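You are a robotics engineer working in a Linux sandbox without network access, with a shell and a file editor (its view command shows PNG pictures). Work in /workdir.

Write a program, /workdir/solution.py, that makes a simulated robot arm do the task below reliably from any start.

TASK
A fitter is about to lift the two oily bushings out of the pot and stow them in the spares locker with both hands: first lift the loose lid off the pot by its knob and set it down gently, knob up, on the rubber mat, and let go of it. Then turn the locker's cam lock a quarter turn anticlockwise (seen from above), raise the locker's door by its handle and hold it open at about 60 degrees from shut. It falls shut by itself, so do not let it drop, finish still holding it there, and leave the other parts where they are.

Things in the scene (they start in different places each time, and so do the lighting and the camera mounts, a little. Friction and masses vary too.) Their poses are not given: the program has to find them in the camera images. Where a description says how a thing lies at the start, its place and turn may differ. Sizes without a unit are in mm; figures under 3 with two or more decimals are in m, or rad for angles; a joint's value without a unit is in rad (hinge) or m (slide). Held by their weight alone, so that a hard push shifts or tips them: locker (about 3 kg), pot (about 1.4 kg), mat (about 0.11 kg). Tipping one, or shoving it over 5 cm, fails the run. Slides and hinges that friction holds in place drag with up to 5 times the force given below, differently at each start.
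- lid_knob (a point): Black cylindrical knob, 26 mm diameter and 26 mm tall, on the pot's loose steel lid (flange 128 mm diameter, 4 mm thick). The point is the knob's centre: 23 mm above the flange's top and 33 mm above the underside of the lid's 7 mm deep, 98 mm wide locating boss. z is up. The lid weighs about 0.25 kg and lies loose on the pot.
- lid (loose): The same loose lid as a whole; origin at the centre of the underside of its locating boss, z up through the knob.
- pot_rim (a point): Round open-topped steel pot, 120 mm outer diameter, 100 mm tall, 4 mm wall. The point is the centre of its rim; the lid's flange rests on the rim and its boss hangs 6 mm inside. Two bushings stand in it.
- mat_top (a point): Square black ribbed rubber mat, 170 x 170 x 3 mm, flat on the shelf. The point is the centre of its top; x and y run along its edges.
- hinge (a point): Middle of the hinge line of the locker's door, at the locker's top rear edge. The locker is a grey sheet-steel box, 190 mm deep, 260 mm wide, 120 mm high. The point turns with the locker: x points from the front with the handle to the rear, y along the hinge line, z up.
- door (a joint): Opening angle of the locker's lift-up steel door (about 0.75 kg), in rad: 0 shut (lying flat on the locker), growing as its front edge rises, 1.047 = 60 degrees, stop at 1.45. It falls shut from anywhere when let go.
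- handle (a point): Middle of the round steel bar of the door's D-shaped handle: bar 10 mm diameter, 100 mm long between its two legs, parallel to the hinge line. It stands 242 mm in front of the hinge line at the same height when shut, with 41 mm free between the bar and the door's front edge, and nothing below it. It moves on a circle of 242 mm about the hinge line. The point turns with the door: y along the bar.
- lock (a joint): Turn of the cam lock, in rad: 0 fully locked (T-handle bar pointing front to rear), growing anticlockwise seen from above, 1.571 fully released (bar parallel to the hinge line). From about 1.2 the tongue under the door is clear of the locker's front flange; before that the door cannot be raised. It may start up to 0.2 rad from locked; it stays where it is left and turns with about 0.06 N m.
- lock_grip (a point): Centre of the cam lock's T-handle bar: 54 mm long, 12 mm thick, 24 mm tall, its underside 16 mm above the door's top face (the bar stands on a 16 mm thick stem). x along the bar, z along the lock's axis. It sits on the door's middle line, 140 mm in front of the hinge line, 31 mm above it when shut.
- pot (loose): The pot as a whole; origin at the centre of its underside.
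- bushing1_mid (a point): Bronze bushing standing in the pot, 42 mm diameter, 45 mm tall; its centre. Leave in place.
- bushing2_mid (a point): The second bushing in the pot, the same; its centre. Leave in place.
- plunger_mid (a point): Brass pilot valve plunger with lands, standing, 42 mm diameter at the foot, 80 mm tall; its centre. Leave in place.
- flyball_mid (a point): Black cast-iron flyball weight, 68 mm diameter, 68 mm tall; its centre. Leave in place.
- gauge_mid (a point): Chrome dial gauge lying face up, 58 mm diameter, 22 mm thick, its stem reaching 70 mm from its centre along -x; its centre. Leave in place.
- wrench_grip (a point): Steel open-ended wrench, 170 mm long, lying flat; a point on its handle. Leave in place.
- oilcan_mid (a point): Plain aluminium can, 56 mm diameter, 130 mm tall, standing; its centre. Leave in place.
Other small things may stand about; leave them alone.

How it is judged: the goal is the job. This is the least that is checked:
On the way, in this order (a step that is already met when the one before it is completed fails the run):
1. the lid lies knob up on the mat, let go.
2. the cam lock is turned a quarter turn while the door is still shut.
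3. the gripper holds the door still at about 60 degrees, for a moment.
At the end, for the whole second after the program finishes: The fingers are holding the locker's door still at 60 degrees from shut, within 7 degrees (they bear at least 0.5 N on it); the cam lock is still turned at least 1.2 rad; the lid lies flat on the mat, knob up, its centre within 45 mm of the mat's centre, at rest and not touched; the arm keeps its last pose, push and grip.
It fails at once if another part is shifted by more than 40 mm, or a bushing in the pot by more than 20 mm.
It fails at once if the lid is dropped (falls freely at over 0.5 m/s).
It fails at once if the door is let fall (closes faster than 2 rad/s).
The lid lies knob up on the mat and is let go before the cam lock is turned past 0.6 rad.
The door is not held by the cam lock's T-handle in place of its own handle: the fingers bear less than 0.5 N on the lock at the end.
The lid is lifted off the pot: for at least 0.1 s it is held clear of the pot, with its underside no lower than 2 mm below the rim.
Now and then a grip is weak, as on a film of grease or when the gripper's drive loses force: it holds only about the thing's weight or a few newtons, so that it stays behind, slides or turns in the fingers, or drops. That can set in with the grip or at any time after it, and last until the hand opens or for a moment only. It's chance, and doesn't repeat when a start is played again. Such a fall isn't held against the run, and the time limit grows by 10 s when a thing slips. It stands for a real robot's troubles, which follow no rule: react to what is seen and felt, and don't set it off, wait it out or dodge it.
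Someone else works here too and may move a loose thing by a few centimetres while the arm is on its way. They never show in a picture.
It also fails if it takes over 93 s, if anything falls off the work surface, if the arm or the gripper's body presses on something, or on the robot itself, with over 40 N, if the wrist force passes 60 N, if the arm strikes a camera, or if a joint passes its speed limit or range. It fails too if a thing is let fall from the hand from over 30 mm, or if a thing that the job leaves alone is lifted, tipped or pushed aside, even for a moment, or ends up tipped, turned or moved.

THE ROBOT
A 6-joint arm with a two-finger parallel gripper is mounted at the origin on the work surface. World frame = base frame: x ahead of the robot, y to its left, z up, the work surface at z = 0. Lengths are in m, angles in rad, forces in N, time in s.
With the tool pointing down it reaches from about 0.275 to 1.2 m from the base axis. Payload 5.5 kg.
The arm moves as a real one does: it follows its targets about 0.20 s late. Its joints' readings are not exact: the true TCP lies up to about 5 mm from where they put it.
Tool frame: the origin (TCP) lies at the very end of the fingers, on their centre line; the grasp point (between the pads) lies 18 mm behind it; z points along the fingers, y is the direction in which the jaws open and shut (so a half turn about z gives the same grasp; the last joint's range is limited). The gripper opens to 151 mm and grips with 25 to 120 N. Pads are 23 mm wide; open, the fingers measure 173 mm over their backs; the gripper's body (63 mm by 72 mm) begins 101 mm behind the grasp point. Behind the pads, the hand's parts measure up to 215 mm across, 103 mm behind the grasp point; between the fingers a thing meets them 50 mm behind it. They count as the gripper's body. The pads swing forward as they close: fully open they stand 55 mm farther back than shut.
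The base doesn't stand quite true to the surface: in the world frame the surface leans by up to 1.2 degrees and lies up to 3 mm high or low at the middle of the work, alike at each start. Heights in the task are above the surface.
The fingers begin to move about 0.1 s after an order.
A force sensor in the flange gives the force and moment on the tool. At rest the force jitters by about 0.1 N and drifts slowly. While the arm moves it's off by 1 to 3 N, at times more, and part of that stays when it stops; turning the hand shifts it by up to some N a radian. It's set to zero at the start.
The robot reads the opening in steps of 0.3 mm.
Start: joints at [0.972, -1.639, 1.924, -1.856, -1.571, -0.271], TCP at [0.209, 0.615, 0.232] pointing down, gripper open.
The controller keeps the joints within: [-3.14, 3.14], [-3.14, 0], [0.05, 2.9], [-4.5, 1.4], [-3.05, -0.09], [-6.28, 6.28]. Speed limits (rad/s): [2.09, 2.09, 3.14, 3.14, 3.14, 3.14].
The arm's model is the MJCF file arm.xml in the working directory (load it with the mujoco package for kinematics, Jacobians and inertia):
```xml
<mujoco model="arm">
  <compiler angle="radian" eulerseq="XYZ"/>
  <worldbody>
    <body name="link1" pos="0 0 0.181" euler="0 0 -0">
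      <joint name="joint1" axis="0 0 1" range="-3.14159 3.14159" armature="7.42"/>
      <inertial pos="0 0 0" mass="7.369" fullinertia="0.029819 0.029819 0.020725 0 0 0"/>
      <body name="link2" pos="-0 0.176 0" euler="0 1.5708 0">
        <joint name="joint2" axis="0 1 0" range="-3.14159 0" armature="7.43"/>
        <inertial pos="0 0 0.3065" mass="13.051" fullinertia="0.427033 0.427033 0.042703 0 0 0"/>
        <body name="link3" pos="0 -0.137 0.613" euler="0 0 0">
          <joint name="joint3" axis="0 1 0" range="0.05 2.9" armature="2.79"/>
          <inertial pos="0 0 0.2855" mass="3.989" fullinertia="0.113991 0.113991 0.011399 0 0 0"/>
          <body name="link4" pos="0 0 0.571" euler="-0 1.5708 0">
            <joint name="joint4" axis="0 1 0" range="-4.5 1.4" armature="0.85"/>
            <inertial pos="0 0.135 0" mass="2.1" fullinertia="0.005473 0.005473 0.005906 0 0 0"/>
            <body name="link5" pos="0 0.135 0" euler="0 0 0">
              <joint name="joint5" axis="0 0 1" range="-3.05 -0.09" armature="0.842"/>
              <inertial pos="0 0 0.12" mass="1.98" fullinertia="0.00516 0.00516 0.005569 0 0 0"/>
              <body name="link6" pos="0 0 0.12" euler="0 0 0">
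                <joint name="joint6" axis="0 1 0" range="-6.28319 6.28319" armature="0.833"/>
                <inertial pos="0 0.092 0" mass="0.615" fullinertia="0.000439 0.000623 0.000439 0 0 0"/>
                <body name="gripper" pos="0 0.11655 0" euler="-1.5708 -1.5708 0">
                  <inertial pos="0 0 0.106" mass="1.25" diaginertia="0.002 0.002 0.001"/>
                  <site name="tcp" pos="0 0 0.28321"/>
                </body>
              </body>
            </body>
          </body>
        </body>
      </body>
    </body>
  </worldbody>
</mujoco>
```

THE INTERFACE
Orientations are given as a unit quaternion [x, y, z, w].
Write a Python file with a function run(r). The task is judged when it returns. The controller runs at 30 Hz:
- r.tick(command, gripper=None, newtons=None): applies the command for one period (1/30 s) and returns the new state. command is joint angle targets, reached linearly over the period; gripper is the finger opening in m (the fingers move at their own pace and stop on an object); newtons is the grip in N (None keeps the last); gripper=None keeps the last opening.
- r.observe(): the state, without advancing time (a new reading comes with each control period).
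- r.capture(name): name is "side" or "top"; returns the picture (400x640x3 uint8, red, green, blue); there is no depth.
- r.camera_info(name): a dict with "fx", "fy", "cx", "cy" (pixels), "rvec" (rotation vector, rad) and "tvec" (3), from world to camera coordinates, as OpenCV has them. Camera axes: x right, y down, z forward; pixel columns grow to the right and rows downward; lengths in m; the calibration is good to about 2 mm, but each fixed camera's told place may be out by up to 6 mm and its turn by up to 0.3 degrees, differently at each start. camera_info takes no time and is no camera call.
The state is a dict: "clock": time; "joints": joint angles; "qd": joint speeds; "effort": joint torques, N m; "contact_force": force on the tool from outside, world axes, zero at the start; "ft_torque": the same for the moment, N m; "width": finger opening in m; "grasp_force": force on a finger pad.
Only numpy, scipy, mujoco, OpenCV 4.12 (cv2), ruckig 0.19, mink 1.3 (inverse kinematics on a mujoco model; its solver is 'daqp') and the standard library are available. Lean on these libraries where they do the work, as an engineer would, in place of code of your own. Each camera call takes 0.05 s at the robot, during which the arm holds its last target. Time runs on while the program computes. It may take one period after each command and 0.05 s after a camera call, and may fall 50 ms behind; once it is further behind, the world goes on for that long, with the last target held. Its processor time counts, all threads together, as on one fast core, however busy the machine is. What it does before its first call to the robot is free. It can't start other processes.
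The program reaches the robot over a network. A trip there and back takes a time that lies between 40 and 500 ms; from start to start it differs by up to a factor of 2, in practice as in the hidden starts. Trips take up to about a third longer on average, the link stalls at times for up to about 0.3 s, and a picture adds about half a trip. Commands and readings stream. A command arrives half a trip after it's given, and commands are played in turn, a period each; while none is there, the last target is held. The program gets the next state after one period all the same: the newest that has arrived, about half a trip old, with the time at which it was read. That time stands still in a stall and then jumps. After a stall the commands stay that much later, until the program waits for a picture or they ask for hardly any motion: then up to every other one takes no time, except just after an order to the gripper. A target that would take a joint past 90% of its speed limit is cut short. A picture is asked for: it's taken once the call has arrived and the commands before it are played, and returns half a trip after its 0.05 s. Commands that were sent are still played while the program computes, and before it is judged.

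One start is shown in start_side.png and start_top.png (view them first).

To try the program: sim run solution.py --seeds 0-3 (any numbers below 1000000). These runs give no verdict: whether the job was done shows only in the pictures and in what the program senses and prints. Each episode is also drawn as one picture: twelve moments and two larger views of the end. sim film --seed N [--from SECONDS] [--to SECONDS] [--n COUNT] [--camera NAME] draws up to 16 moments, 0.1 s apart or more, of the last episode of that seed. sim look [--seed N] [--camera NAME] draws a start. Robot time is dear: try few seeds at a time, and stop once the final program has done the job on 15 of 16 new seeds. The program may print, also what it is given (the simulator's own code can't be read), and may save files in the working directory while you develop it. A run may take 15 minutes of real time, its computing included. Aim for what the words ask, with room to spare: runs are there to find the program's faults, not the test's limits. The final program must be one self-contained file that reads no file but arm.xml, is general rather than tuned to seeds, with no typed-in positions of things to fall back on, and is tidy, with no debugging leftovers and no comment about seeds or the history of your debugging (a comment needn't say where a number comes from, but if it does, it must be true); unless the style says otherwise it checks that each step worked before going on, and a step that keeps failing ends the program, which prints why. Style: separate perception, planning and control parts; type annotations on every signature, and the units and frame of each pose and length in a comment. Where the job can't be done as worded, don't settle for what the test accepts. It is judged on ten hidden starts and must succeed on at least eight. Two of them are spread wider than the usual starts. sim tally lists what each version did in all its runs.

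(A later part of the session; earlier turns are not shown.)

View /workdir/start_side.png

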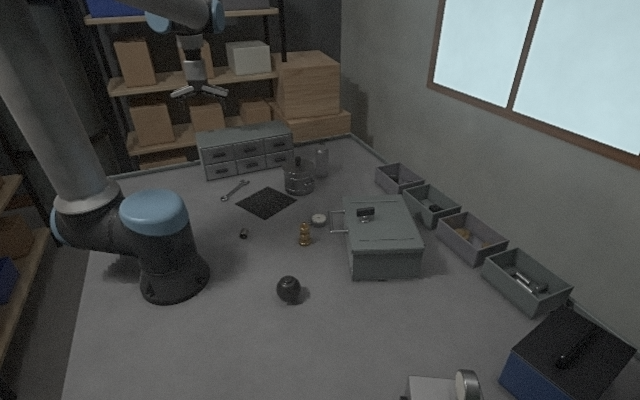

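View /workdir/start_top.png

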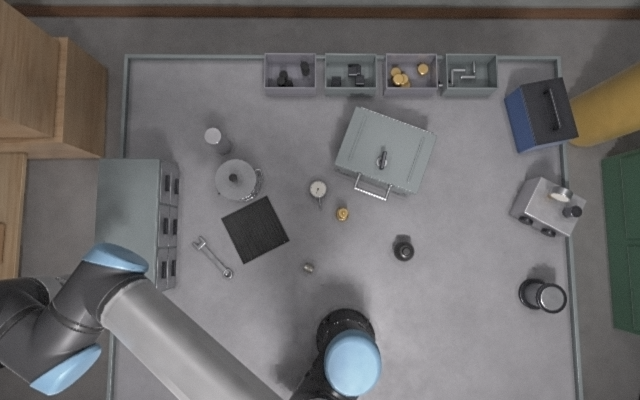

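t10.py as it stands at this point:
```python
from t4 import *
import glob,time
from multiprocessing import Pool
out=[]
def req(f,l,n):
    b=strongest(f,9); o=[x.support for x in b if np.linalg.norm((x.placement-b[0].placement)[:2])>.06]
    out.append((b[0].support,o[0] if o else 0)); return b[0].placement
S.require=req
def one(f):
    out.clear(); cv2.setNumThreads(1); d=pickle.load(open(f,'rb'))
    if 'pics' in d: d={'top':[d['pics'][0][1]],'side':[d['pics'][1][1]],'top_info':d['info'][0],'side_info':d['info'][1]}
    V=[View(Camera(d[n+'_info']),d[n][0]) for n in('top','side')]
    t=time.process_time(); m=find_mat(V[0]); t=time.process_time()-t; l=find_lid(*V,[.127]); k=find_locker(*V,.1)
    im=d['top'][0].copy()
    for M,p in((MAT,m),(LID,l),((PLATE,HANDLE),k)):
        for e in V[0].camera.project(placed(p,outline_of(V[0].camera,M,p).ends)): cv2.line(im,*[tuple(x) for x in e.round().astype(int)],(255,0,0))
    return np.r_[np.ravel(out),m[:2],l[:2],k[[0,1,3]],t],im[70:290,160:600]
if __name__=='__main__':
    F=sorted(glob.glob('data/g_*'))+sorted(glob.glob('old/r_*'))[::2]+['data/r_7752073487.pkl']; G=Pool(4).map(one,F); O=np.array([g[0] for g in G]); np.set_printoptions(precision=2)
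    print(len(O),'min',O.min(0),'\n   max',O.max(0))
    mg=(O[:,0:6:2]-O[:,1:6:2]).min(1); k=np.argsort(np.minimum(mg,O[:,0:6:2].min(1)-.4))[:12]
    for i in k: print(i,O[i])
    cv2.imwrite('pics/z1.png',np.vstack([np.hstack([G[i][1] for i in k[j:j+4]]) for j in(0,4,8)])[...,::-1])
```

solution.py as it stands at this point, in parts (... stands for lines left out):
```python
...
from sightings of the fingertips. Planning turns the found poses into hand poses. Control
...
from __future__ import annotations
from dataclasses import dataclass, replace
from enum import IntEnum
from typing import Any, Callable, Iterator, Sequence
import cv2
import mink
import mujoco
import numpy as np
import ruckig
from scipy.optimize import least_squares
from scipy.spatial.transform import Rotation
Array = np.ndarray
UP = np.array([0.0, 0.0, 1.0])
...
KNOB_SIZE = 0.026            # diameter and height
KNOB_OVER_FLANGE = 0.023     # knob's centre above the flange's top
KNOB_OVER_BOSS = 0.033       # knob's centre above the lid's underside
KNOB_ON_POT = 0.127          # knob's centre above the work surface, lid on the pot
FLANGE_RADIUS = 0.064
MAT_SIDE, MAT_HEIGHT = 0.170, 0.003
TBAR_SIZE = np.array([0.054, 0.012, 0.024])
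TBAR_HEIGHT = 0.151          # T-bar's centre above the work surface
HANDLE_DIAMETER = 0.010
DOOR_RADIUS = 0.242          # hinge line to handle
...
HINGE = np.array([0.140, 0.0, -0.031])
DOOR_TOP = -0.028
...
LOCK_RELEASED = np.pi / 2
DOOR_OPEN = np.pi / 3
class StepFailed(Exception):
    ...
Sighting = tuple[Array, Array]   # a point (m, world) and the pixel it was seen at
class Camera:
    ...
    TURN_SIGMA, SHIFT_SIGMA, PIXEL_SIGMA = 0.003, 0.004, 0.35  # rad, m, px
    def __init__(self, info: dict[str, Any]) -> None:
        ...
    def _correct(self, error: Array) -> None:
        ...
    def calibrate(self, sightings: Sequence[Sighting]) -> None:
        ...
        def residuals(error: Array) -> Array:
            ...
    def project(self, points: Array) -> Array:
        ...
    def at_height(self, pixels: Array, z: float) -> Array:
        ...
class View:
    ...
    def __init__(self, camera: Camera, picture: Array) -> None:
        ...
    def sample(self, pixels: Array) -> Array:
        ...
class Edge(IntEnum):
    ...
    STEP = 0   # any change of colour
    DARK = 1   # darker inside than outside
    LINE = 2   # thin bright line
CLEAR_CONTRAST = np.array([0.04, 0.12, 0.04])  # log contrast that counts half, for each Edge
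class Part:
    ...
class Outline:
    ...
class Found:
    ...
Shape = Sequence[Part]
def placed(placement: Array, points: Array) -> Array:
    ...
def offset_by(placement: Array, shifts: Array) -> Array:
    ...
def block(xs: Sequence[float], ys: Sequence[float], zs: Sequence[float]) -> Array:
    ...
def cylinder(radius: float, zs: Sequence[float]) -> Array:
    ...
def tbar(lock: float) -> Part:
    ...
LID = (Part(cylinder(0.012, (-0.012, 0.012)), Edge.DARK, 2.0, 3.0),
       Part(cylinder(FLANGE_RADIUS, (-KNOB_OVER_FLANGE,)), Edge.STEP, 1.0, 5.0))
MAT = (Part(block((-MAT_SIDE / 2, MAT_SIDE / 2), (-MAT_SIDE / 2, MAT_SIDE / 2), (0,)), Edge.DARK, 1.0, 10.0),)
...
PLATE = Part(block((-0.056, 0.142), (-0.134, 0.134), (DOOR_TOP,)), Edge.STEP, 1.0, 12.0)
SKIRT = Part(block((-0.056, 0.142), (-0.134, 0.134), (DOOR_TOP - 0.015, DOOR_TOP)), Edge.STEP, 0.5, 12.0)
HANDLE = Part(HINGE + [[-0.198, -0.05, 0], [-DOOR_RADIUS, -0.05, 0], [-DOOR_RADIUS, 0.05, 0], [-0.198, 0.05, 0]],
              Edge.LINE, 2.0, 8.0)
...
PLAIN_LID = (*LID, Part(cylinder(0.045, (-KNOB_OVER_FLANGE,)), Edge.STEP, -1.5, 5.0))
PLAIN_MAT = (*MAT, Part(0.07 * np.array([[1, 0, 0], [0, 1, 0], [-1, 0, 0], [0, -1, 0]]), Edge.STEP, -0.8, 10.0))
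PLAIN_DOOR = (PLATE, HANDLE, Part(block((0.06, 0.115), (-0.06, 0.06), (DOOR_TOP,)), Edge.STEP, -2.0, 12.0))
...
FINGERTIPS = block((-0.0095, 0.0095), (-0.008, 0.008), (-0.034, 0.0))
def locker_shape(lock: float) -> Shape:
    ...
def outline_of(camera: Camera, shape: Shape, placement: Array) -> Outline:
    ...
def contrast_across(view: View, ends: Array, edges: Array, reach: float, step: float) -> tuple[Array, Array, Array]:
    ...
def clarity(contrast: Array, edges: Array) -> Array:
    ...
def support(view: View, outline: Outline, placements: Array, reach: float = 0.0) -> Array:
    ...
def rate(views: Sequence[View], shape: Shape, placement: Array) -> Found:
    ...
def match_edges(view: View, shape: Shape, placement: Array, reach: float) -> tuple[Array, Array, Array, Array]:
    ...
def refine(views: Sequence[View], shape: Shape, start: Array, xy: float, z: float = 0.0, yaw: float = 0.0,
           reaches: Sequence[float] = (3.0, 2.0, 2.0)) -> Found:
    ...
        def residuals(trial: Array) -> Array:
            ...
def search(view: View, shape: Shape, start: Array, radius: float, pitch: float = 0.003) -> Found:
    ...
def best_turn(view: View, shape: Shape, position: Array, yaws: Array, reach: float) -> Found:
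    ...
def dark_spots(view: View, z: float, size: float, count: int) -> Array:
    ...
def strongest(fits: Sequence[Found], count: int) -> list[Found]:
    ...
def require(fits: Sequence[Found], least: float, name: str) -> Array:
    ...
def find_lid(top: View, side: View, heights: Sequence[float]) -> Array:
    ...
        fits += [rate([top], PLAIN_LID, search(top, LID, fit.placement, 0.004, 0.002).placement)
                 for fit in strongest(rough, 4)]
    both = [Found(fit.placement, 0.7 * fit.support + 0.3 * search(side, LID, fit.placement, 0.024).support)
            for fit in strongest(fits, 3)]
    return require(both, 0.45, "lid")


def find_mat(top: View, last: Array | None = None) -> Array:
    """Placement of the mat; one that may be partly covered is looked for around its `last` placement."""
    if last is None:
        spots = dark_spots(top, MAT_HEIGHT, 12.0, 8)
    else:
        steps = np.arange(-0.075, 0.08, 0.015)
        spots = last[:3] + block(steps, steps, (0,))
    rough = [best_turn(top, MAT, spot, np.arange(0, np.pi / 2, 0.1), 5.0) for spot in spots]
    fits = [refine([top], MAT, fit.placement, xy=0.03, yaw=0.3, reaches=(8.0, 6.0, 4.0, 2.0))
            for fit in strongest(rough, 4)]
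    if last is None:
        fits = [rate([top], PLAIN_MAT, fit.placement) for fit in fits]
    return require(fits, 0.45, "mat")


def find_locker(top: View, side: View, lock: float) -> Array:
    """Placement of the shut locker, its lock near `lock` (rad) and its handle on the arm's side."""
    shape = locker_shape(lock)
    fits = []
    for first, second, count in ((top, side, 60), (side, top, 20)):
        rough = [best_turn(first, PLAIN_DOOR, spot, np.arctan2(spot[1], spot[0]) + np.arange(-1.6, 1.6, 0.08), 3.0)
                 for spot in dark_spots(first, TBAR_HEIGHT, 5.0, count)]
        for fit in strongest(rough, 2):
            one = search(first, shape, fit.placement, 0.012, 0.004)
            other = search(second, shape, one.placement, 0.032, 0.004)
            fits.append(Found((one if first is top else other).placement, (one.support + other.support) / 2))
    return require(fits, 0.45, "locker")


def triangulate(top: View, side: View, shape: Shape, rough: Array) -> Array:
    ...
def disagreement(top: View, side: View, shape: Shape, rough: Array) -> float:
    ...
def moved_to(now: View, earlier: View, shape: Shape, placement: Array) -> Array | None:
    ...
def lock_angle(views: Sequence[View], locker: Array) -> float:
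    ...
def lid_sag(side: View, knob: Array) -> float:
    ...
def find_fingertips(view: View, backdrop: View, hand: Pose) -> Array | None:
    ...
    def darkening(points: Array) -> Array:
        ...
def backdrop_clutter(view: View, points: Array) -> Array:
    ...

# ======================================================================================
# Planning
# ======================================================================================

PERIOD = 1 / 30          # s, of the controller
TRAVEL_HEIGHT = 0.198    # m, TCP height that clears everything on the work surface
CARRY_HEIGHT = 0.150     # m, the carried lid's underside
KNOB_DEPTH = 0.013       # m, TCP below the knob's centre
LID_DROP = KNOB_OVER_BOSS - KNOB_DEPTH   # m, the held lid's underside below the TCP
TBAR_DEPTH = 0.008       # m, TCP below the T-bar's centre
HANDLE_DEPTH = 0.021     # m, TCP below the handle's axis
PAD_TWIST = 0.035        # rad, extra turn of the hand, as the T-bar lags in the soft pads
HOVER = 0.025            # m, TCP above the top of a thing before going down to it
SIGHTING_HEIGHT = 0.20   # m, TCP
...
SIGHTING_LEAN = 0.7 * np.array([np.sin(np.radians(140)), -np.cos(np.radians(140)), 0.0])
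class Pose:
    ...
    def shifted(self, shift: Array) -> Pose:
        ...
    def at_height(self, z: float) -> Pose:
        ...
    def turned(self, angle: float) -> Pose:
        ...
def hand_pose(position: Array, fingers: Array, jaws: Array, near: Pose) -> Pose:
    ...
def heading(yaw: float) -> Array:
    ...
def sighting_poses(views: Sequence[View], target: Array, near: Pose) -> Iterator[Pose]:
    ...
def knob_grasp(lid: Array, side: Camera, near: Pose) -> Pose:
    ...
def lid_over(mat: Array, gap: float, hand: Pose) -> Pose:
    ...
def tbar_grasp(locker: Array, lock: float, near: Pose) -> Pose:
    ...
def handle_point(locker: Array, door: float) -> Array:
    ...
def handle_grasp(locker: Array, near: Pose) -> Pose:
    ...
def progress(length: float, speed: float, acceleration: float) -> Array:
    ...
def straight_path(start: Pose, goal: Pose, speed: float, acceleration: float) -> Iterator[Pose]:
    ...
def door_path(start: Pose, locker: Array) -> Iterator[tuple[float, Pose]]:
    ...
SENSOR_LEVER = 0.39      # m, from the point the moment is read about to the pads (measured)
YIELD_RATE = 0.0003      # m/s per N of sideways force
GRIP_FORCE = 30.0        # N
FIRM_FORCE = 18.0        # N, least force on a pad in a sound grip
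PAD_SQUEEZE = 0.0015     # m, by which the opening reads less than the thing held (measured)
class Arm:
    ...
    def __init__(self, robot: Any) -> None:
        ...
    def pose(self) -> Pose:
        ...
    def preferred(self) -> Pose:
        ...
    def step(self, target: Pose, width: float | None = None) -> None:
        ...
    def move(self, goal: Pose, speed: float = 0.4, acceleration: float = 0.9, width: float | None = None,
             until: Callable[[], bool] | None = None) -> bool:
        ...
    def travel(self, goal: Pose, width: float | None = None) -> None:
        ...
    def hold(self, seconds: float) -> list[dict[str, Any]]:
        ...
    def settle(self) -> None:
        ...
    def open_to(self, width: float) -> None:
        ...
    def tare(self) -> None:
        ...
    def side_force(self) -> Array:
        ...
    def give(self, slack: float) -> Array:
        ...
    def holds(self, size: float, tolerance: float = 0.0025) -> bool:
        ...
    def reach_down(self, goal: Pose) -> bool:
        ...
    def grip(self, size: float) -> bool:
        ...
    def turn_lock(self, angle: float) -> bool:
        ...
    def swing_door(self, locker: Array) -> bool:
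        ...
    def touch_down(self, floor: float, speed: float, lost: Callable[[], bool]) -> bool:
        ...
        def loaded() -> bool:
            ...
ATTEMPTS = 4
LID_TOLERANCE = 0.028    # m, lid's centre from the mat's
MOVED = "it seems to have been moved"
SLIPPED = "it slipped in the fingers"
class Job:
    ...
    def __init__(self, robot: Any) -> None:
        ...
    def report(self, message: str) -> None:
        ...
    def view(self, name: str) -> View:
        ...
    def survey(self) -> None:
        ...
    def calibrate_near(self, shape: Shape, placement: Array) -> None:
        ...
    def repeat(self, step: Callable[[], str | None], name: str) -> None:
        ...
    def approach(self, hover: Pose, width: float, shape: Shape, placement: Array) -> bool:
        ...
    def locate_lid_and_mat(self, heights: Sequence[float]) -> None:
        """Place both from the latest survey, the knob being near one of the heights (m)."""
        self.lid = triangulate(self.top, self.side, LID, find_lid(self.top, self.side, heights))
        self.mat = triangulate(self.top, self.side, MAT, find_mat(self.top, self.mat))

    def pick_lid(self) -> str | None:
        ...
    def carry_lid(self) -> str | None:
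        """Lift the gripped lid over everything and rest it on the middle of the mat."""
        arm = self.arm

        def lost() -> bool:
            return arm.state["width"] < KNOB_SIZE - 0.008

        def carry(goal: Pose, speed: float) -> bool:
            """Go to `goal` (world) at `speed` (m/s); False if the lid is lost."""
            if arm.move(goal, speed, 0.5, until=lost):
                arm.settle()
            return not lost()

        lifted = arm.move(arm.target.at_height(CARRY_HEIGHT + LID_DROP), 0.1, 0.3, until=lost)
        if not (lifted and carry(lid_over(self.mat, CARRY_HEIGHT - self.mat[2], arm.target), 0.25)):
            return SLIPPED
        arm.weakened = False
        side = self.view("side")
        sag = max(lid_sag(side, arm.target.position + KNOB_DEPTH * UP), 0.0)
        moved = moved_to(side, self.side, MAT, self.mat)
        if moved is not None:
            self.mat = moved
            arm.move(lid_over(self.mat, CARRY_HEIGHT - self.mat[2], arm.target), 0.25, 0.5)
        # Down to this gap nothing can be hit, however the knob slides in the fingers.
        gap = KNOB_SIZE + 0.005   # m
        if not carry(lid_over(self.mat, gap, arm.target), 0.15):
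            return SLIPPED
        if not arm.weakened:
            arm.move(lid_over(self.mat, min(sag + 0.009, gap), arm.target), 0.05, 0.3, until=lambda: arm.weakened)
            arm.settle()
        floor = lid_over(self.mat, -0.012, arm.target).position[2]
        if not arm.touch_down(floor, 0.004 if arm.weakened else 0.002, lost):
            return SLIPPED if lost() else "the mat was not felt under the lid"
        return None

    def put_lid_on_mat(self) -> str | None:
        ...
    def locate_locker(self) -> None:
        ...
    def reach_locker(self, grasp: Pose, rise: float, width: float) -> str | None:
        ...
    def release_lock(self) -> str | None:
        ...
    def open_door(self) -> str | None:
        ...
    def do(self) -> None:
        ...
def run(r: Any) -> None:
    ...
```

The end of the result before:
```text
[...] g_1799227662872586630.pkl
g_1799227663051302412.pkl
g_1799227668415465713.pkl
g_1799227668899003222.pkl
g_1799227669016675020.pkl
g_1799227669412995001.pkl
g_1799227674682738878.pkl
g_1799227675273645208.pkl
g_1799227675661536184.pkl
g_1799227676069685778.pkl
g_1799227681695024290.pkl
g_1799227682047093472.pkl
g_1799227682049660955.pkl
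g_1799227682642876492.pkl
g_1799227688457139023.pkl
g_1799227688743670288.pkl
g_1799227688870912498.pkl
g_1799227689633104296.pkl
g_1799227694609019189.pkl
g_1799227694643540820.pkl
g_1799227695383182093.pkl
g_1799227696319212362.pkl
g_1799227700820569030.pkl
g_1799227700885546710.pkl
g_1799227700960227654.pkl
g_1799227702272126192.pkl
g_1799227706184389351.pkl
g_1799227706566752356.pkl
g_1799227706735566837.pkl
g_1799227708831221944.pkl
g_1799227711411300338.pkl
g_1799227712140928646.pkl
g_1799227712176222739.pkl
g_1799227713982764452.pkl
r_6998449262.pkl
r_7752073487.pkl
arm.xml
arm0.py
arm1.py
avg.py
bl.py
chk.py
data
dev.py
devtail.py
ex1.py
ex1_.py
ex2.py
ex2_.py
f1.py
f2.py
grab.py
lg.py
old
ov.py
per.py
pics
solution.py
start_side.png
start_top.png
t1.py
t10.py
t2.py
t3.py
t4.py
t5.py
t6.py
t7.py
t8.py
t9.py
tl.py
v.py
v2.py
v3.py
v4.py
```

```bash
cd /workdir && cat t4.py | head -20; cat > t11.py <<'E'
from t4 import *
import glob,time
from multiprocessing import Pool
def cands(top):
    grey=top.image.mean(2)
    return grey
def one(f):
    cv2.setNumThreads(1); d=pickle.load(open(f,'rb'))
    if 'pics' in d: d={'top':[d['pics'][0][1]],'side':[d['pics'][1][1]],'top_info':d['info'][0],'side_info':d['info'][1]}
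    top=View(Camera(d['top_info']),d['top'][0])
    t=time.process_time()
    steps=np.arange(-0.045,0.05,0.015)
    fits=[]
    S_=dark_spots(top,MAT_HEIGHT,12.0,30)
    for spot in S_:
        rough=[best_turn(top,MAT,s,np.arange(0,np.pi/2,0.1),5.0) for s in spot+block(steps,steps,(0,))]
        fits.append(max([rate([top],PLAIN_MAT,refine([top],MAT,x.placement,xy=0.03,yaw=0.3,reaches=(8.,6.,4.,2.)).placement) for x in strongest(rough,2)],key=lambda x:x.support))
    b=strongest(fits,1)[0]
    dist=np.linalg.norm(S_[:,:2]-b.placement[:2],axis=1)
    o=[x.support for x in strongest(fits,30) if np.linalg.norm((x.placement-b.placement)[:2])>.06]
    return f,b.placement,b.support,o[0],len(S_),dist.argmin(),dist.min(),time.process_time()-t, np.linalg.norm(np.diff(top.camera.project(b.placement[:3]+np.array([[0,0,0],[.1,0,0]])),axis=0))
if __name__=='__main__':
    F=sorted(glob.glob('data/g_*'))+sorted(glob.glob('old/r_*'))[::2]+['data/r_7752073487.pkl']; G=Pool(4).map(one,F); np.set_printoptions(precision=3,suppress=True)
    for g in G: print(g[1],np.array(g[2:]))
    pickle.dump({g[0]:g[1] for g in G},open('data/mats.pk','wb'))
E
OMP_NUM_THREADS=1 python t11.py
```

```text
from t3 import *
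def draw(img,cam,parts,pose,z=9,size=460,col=(255,0,0)):
    c=cam.project(np.array(pose[:3])); A=np.array([[z,0,size/2-z*c[0]],[0,z,size/2-z*c[1]]])
    im=cv2.warpAffine(img,A,(size,size),flags=cv2.INTER_CUBIC)
    for p in cam.project(placed(pose,outline_of(cam,parts,pose).ends)).reshape(-1,2): cv2.circle(im,tuple(np.round((A@np.r_[p,1])*8).astype(int)),12,col,-1,cv2.LINE_AA,3)
    return im
if __name__=='__main__':
    R,cams=load(sys.argv[1]); C=R['calls']
    for c in C[:12]: print(c)
    lid=[c for c in C if c[0]=='triangulate'][0][2]; mv=[c for c in C if c[0]=='moved_to'][0]; im=R['pics'][mv[1]-1][1]
    cv2.imwrite('pics/z2.png',np.hstack([draw(R['pics'][0][1],cams['top'],LID,lid),draw(R['pics'][1][1],cams['side'],LID,lid),draw(im,cams['side'],LID,lid),draw(im,cams['side'],LID,mv[2])])[...,::-1])
[0.646 0.135 0.003 1.103] [ 0.918  0.342 22.     1.     0.001  1.93  27.551]
[0.681 0.184 0.003 0.034] [ 0.915  0.265 20.     0.     0.007  1.503 27.934]
[0.59  0.257 0.003 1.246] [ 0.912  0.32  17.     0.     0.003  1.67  27.896]
[0.529 0.282 0.003 0.348] [ 0.905  0.514 20.     0.     0.011  2.066 28.443]
[0.557 0.121 0.003 0.088] [ 0.876  0.37  17.     0.     0.009  1.31  28.02 ]
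[0.398 0.395 0.003 0.119] [ 0.86   0.235 22.     1.     0.03   2.631 29.61 ]
[0.384 0.215 0.003 0.113] [ 0.904  0.353 19.     0.     0.004  2.233 29.629]
[0.633 0.277 0.003 0.051] [ 0.898  0.392 23.     0.     0.015  2.707 27.826]
[0.36  0.239 0.003 1.374] [ 0.857  0.415 18.     0.     0.053  2.067 29.379]
[0.624 0.341 0.003 1.416] [ 0.718  0.284 20.     2.     0.037  2.214 27.981]
[0.368 0.391 0.003 0.65 ] [ 0.882  0.278 16.     0.     0.016  1.741 30.28 ]
[0.556 0.199 0.003 0.347] [ 0.881  0.299 19.     0.     0.007  1.697 28.401]
[0.609 0.226 0.003 1.2  ] [ 0.866  0.301 19.     0.     0.029  1.863 28.019]
[0.654 0.272 0.003 1.539] [ 0.788  0.448 19.     4.     0.03   2.215 28.293]
[0.583 0.303 0.003 1.235] [ 0.773  0.404 18.     1.     0.015  2.104 28.702]
[0.619 0.195 0.003 0.407] [ 0.757  0.3   18.     1.     0.031  2.122 28.506]
[0.538 0.332 0.003 0.312] [ 0.871  0.298 18.     0.     0.016  2.095 28.786]
[0.538 0.306 0.003 1.017] [ 0.839  0.459 17.     0.     0.008  1.966 28.646]
[0.345 0.284 0.003 0.345] [ 0.899  0.299 19.     1.     0.012  2.21  30.21 ]
[0.354 0.295 0.003 0.469] [ 0.913  0.289 19.     0.     0.006  2.172 29.89 ]
[0.416 0.283 0.003 0.335] [ 0.849  0.354 19.     0.     0.016  1.79  29.307]
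[0.421 0.276 0.003 1.345] [ 0.884  0.253 21.     0.     0.005  2.009 29.354]
[0.512 0.12  0.003 1.361] [ 0.917  0.318 17.     0.     0.007  1.596 28.93 ]
[0.449 0.367 0.003 0.02 ] [ 0.819  0.252 21.     0.     0.016  2.006 29.164]
[0.623 0.127 0.003 1.366] [ 0.905  0.408 21.     0.     0.011  2.3   28.028]
[0.356 0.295 0.003 0.53 ] [ 0.896  0.323 21.     0.     0.014  2.454 29.853]
[0.308 0.354 0.003 0.528] [ 0.897  0.438 22.     0.     0.013  2.519 29.918]
[0.665 0.248 0.003 1.493] [ 0.897  0.319 21.     1.     0.003  2.426 27.568]
[0.409 0.207 0.003 0.263] [ 0.86   0.294 20.     1.     0.013  2.399 29.779]
[0.655 0.116 0.003 0.145] [ 0.932  0.309 22.     0.     0.009  2.228 27.707]
[0.512 0.391 0.003 1.444] [ 0.871  0.438 21.     0.     0.012  2.054 28.611]
[0.44  0.301 0.003 1.456] [ 0.877  0.331 19.     0.     0.004  1.855 29.487]
[0.64  0.166 0.003 0.078] [ 0.863  0.338 24.     0.     0.015  2.362 28.209]
[0.564 0.346 0.003 1.466] [ 0.792  0.253 19.     0.     0.016  1.92  28.747]
[0.366 0.257 0.003 1.272] [ 0.911  0.389 21.     0.     0.009  2.055 29.3  ]
[0.646 0.299 0.003 1.289] [ 0.916  0.495 21.     0.     0.015  2.065 27.585]
[ 0.607  0.084  0.003 -0.04 ] [ 0.874  0.308 18.     1.     0.005  1.791 28.445]
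[0.466 0.367 0.003 0.485] [ 0.864  0.323 22.     0.     0.013  2.178 28.841]
[0.438 0.324 0.003 1.508] [ 0.805  0.338 19.     1.     0.012  1.943 29.657]
[0.671 0.145 0.003 1.467] [ 0.837  0.401 21.     0.     0.017  2.06  28.148]
[0.4   0.315 0.003 0.459] [ 0.881  0.332 19.     0.     0.014  1.826 29.156]
[0.647 0.129 0.003 1.266] [ 0.918  0.422 23.     0.     0.009  2.626 27.507]
[0.475 0.16  0.003 0.99 ] [ 0.9    0.27  21.     0.     0.015  2.58  28.97 ]
[0.658 0.152 0.003 0.36 ] [ 0.851  0.289 20.     0.     0.031  2.195 28.135]
[0.429 0.252 0.003 1.375] [ 0.871  0.379 20.     2.     0.014  2.676 29.208]
[0.392 0.212 0.003 1.356] [ 0.918  0.323 21.     0.     0.009  2.084 29.053]
[0.591 0.151 0.003 0.471] [ 0.88   0.361 20.     5.     0.005  2.005 28.477]
[0.683 0.193 0.003 1.434] [ 0.843  0.314 20.     0.     0.02   2.065 27.729]
[0.56  0.143 0.003 0.001] [ 0.862  0.394 19.     0.     0.007  2.38  28.431]
[0.321 0.298 0.003 1.463] [ 0.9    0.343 22.     0.     0.005  2.498 29.548]
[0.32  0.351 0.003 0.527] [ 0.861  0.325 21.     0.     0.008  2.096 29.875]
[0.399 0.355 0.003 0.698] [ 0.872  0.296 21.     0.     0.009  2.311 29.445]
[0.621 0.141 0.003 1.196] [ 0.872  0.258 19.     0.     0.002  1.839 28.242]
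[0.34  0.303 0.003 1.476] [ 0.78   0.395 20.     1.     0.022  2.42  29.83 ]
[0.657 0.156 0.003 1.099] [ 0.898  0.411 21.     0.     0.01   2.844 28.171]
[0.338 0.287 0.003 0.182] [ 0.888  0.216 22.     0.     0.014  2.553 29.458]
[0.343 0.384 0.003 0.178] [ 0.888  0.392 23.     0.     0.014  2.473 30.227]
[0.32  0.391 0.003 0.072] [ 0.883  0.48  20.     0.     0.016  2.493 30.1  ]
[0.59  0.257 0.003 1.246] [ 0.912  0.32  17.     0.     0.003  2.075 27.896]
[0.59  0.257 0.003 1.246] [ 0.912  0.32  17.     0.     0.003  1.838 27.896]
[0.646 0.135 0.003 1.103] [ 0.918  0.342 22.     1.     0.001  2.635 27.551]
[0.557 0.121 0.003 0.088] [ 0.876  0.37  17.     0.     0.009  2.156 28.02 ]
[0.384 0.215 0.003 0.113] [ 0.904  0.353 19.     0.     0.004  2.411 29.629]
[0.456 0.153 0.003 1.349] [ 0.915  0.301 23.     0.     0.009  3.013 29.152]
[0.548 0.168 0.003 1.3  ] [ 0.915  0.343 16.     0.     0.005  1.847 28.445]
[0.339 0.35  0.003 0.181] [ 0.829  0.272 21.     0.     0.01   2.718 29.631]
[0.45  0.385 0.003 0.306] [ 0.874  0.44  21.     0.     0.019  2.534 29.206]
[0.412 0.381 0.003 0.624] [ 0.873  0.308 20.     0.     0.017  2.544 28.999]
[0.437 0.113 0.003 1.166] [ 0.886  0.4   20.     0.     0.015  2.587 29.396]
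[0.438 0.191 0.003 1.203] [ 0.894  0.299 18.     0.     0.008  2.271 28.948]
[0.664 0.161 0.003 1.436] [ 0.889  0.369 19.     0.     0.013  2.42  27.406]
[0.591 0.185 0.003 1.349] [ 0.865  0.488 23.     0.     0.016  3.02  28.014]
[0.443 0.296 0.003 0.115] [ 0.873  0.336 25.     3.     0.022  2.579 29.359]
[0.439 0.217 0.003 1.131] [ 0.877  0.212 17.     0.     0.006  1.771 29.146]
[0.674 0.155 0.003 0.152] [ 0.868  0.478 21.     1.     0.044  2.095 28.568]
```

```bash
cd /workdir && cp solution.py old/solution_v200.py && python - <<'E'
s=open('solution.py').read()
a=s.index('def find_mat(');b=s.index('def find_locker(')
s=s[:a]+'''def mat_fits(top: View, centre: Array, radius: float) -> list[Found]:
    """The few best fits of the mat's outline within `radius` (m) of `centre` (m, world)."""
    steps = np.arange(-radius, radius + 0.001, 0.015)
    rough = [best_turn(top, MAT, spot, np.arange(0, np.pi / 2, 0.1), 5.0)
             for spot in centre + block(steps, steps, (0,))]
    return [refine([top], MAT, fit.placement, xy=0.03, yaw=0.3, reaches=(8.0, 6.0, 4.0, 2.0))
            for fit in strongest(rough, 3)]


def find_mat(top: View) -> Array:
    """Placement of the bare mat, anywhere in reach."""
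    fits = [rate([top], PLAIN_MAT, fit.placement)
            for spot in dark_spots(top, MAT_HEIGHT, 12.0, 12) for fit in mat_fits(top, spot, 0.045)]
    return require(fits, 0.58, "mat")


def follow_mat(top: View, last: Array) -> Array:
    """Placement of the mat, which may be partly covered, near its `last` placement."""
    return require(mat_fits(top, last[:3], 0.075), 0.45, "mat")


'''+s[b:]
s=s.replace('find_mat(self.top, self.mat)','follow_mat(self.top, self.mat)')
open('solution.py','w').write(s)
E
cat >> t10.py <<'E'
    P=O[:,8:10];M=O[:,6:8];K=O[:,10:12];u=np.clip(((K-P)*(M-P)).sum(1)/((M-P)**2).sum(1),0,1);D=np.linalg.norm(P+u[:,None]*(M-P)-K,axis=1);print('tbar-path',np.sort(D)[:10],'pot-mat',np.sort(np.linalg.norm(M-P,axis=1))[[0,1,2,-1]])
E
OMP_NUM_THREADS=1 python t10.py
```

View /workdir/pics/z1.png

```text
75 min [ 0.72  0.21  0.61  0.18  0.54  0.23  0.31  0.08  0.31  0.11  0.43 -0.35 -0.67  1.23] 
   max [ 0.93  0.51  0.95  0.48  0.87  0.48  0.68  0.39  0.69  0.37  0.59 -0.07  0.68  2.02]
45 [ 0.92  0.32  0.72  0.3   0.54  0.33  0.39  0.21  0.54  0.14  0.48 -0.33 -0.16  1.72]
64 [ 0.92  0.34  0.66  0.38  0.54  0.38  0.55  0.17  0.55  0.36  0.56 -0.19  0.06  1.63]
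12 [ 0.87  0.3   0.82  0.37  0.58  0.32  0.61  0.23  0.41  0.23  0.5  -0.14 -0.36  1.69]
14 [ 0.77  0.4   0.61  0.34  0.67  0.32  0.58  0.3   0.38  0.31  0.51 -0.08  0.24  1.35]
70 [ 0.89  0.37  0.62  0.4   0.74  0.4   0.66  0.16  0.42  0.34  0.47 -0.22 -0.02  1.64]
68 [ 0.89  0.4   0.63  0.4   0.77  0.31  0.44  0.11  0.69  0.19  0.46 -0.28 -0.61  1.64]
19 [ 0.91  0.29  0.74  0.42  0.63  0.32  0.35  0.29  0.56  0.26  0.5  -0.25  0.24  1.87]
28 [ 0.86  0.3   0.81  0.31  0.65  0.35  0.41  0.21  0.56  0.27  0.48 -0.22 -0.67  1.55]
46 [ 0.88  0.36  0.83  0.33  0.65  0.37  0.59  0.15  0.42  0.31  0.5  -0.26 -0.26  1.57]
21 [ 0.88  0.25  0.77  0.29  0.66  0.35  0.42  0.28  0.62  0.22  0.54 -0.16  0.46  1.75]
36 [ 0.87  0.31  0.66  0.29  0.75  0.32  0.61  0.08  0.32  0.28  0.46 -0.25  0.04  1.42]
56 [ 0.89  0.39  0.66  0.38  0.71  0.28  0.34  0.38  0.58  0.32  0.48 -0.32 -0.12  1.42]
tbar-path [0.24 0.29 0.29 0.29 0.29 0.29 0.3  0.3  0.3  0.31] pot-mat [0.15 0.15 0.15 0.36]
```

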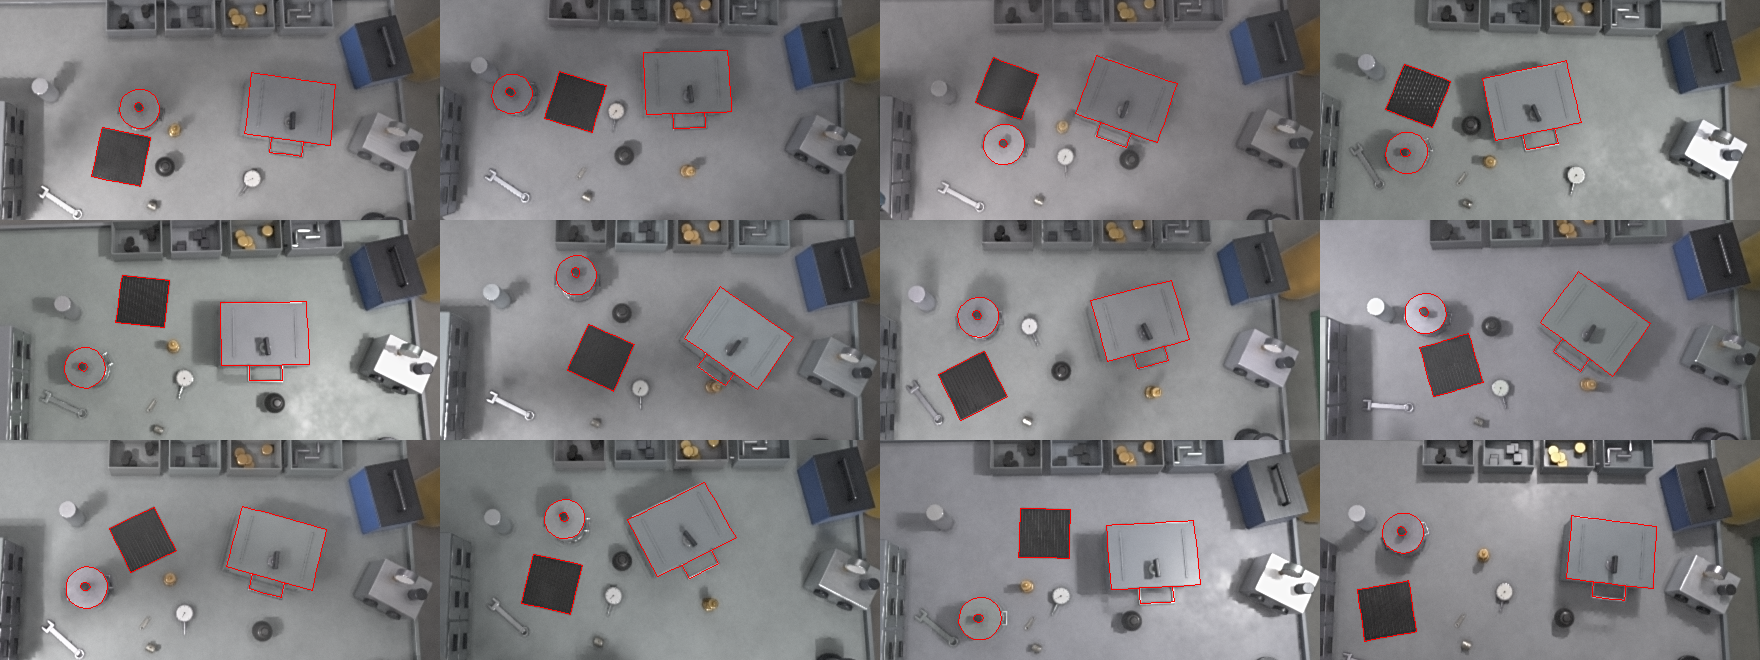

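```bash
cd /workdir && python - <<'E'
s=open('solution.py').read()
old=s[s.index('    fits = [rate([top], PLAIN_MAT, fit.placement)\n'):s.index('    return require(fits, 0.58, "mat")')]
s=s.replace(old,'''    fits: list[Found] = []
    for spot in dark_spots(top, MAT_HEIGHT, 12.0, 20):
        fits += [rate([top], PLAIN_MAT, fit.placement) for fit in mat_fits(top, spot, 0.045)]
        if strongest(fits, 1)[0].support > 0.75:   # too good to be anything else
            break
''')
s=s.replace("CARRY_HEIGHT = 0.150     # m, the carried lid's underside","CARRY_HEIGHT = 0.150     # m, the carried lid's underside above the mat")
s=s.replace('''        lifted = arm.move(arm.target.at_height(CARRY_HEIGHT + LID_DROP), 0.1, 0.3, until=lost)
        if not (lifted and carry(lid_over(self.mat, CARRY_HEIGHT - self.mat[2], arm.target), 0.25)):
''','''        over_mat = lid_over(self.mat, CARRY_HEIGHT, arm.target)
        lifted = arm.move(arm.target.at_height(over_mat.position[2]), 0.1, 0.3, until=lost)
        if not (lifted and carry(over_mat, 0.25)):
''')
s=s.replace("lid_over(self.mat, CARRY_HEIGHT - self.mat[2], arm.target)","lid_over(self.mat, CARRY_HEIGHT, arm.target)")
open('solution.py','w').write(s)
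E
grep -n CARRY_HEIGHT solution.py; OMP_NUM_THREADS=1 python t10.py | (head -2; tail -1); awk 'length>120' solution.py; sim run solution.py --seeds 208,214,215
```

```text
464:CARRY_HEIGHT = 0.150     # m, the carried lid's underside above the mat
875:        over_mat = lid_over(self.mat, CARRY_HEIGHT, arm.target)
885:            arm.move(lid_over(self.mat, CARRY_HEIGHT, arm.target), 0.25, 0.5)
75 min [ 0.72  0.    0.61  0.18  0.54  0.23  0.31  0.08  0.31  0.11  0.43 -0.35 -0.67  0.1 ] 
   max [ 0.93  0.28  0.95  0.48  0.87  0.48  0.68  0.39  0.69  0.37  0.59 -0.07  0.68  2.62]
seed 208: ran (60.94 s, 2.08 s of it while the program computed)
  peaks (forces smoothed over 0.04 s; joint_speed as a share of its limit): {'wrist_N': 7.32, 'joint_speed': 0.54}
  printed:
     25.8 s  lid onto the mat: done
     44.8 s  releasing the lock: done
     59.5 s  opening the door: done
seed 214: ran (62.2 s, 3.18 s of it while the program computed)
  peaks (forces smoothed over 0.04 s; joint_speed as a share of its limit): {'wrist_N': 9.63, 'joint_speed': 0.67}; upsets: ['mat was moved 24 mm at 3.7 s']
  printed:
     28.9 s  lid onto the mat: done
     46.1 s  releasing the lock: done
     60.8 s  opening the door: done
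seed 215: ran (59.55 s, 2.06 s of it while the program computed)
  peaks (forces smoothed over 0.04 s; joint_speed as a share of its limit): {'wrist_N': 10.97, 'joint_speed': 0.67}; upsets: ['mat was moved 25 mm at 2.1 s']
  printed:
     25.0 s  lid onto the mat: done
     42.6 s  releasing the lock: done
     58.0 s  opening the door: done
seed 208 drawn, picture: /workdir/pics/film_124_208.png
seed 214 drawn, picture: /workdir/pics/film_124_214.png
seed 215 drawn, picture: /workdir/pics/film_124_215.png
3 run
```

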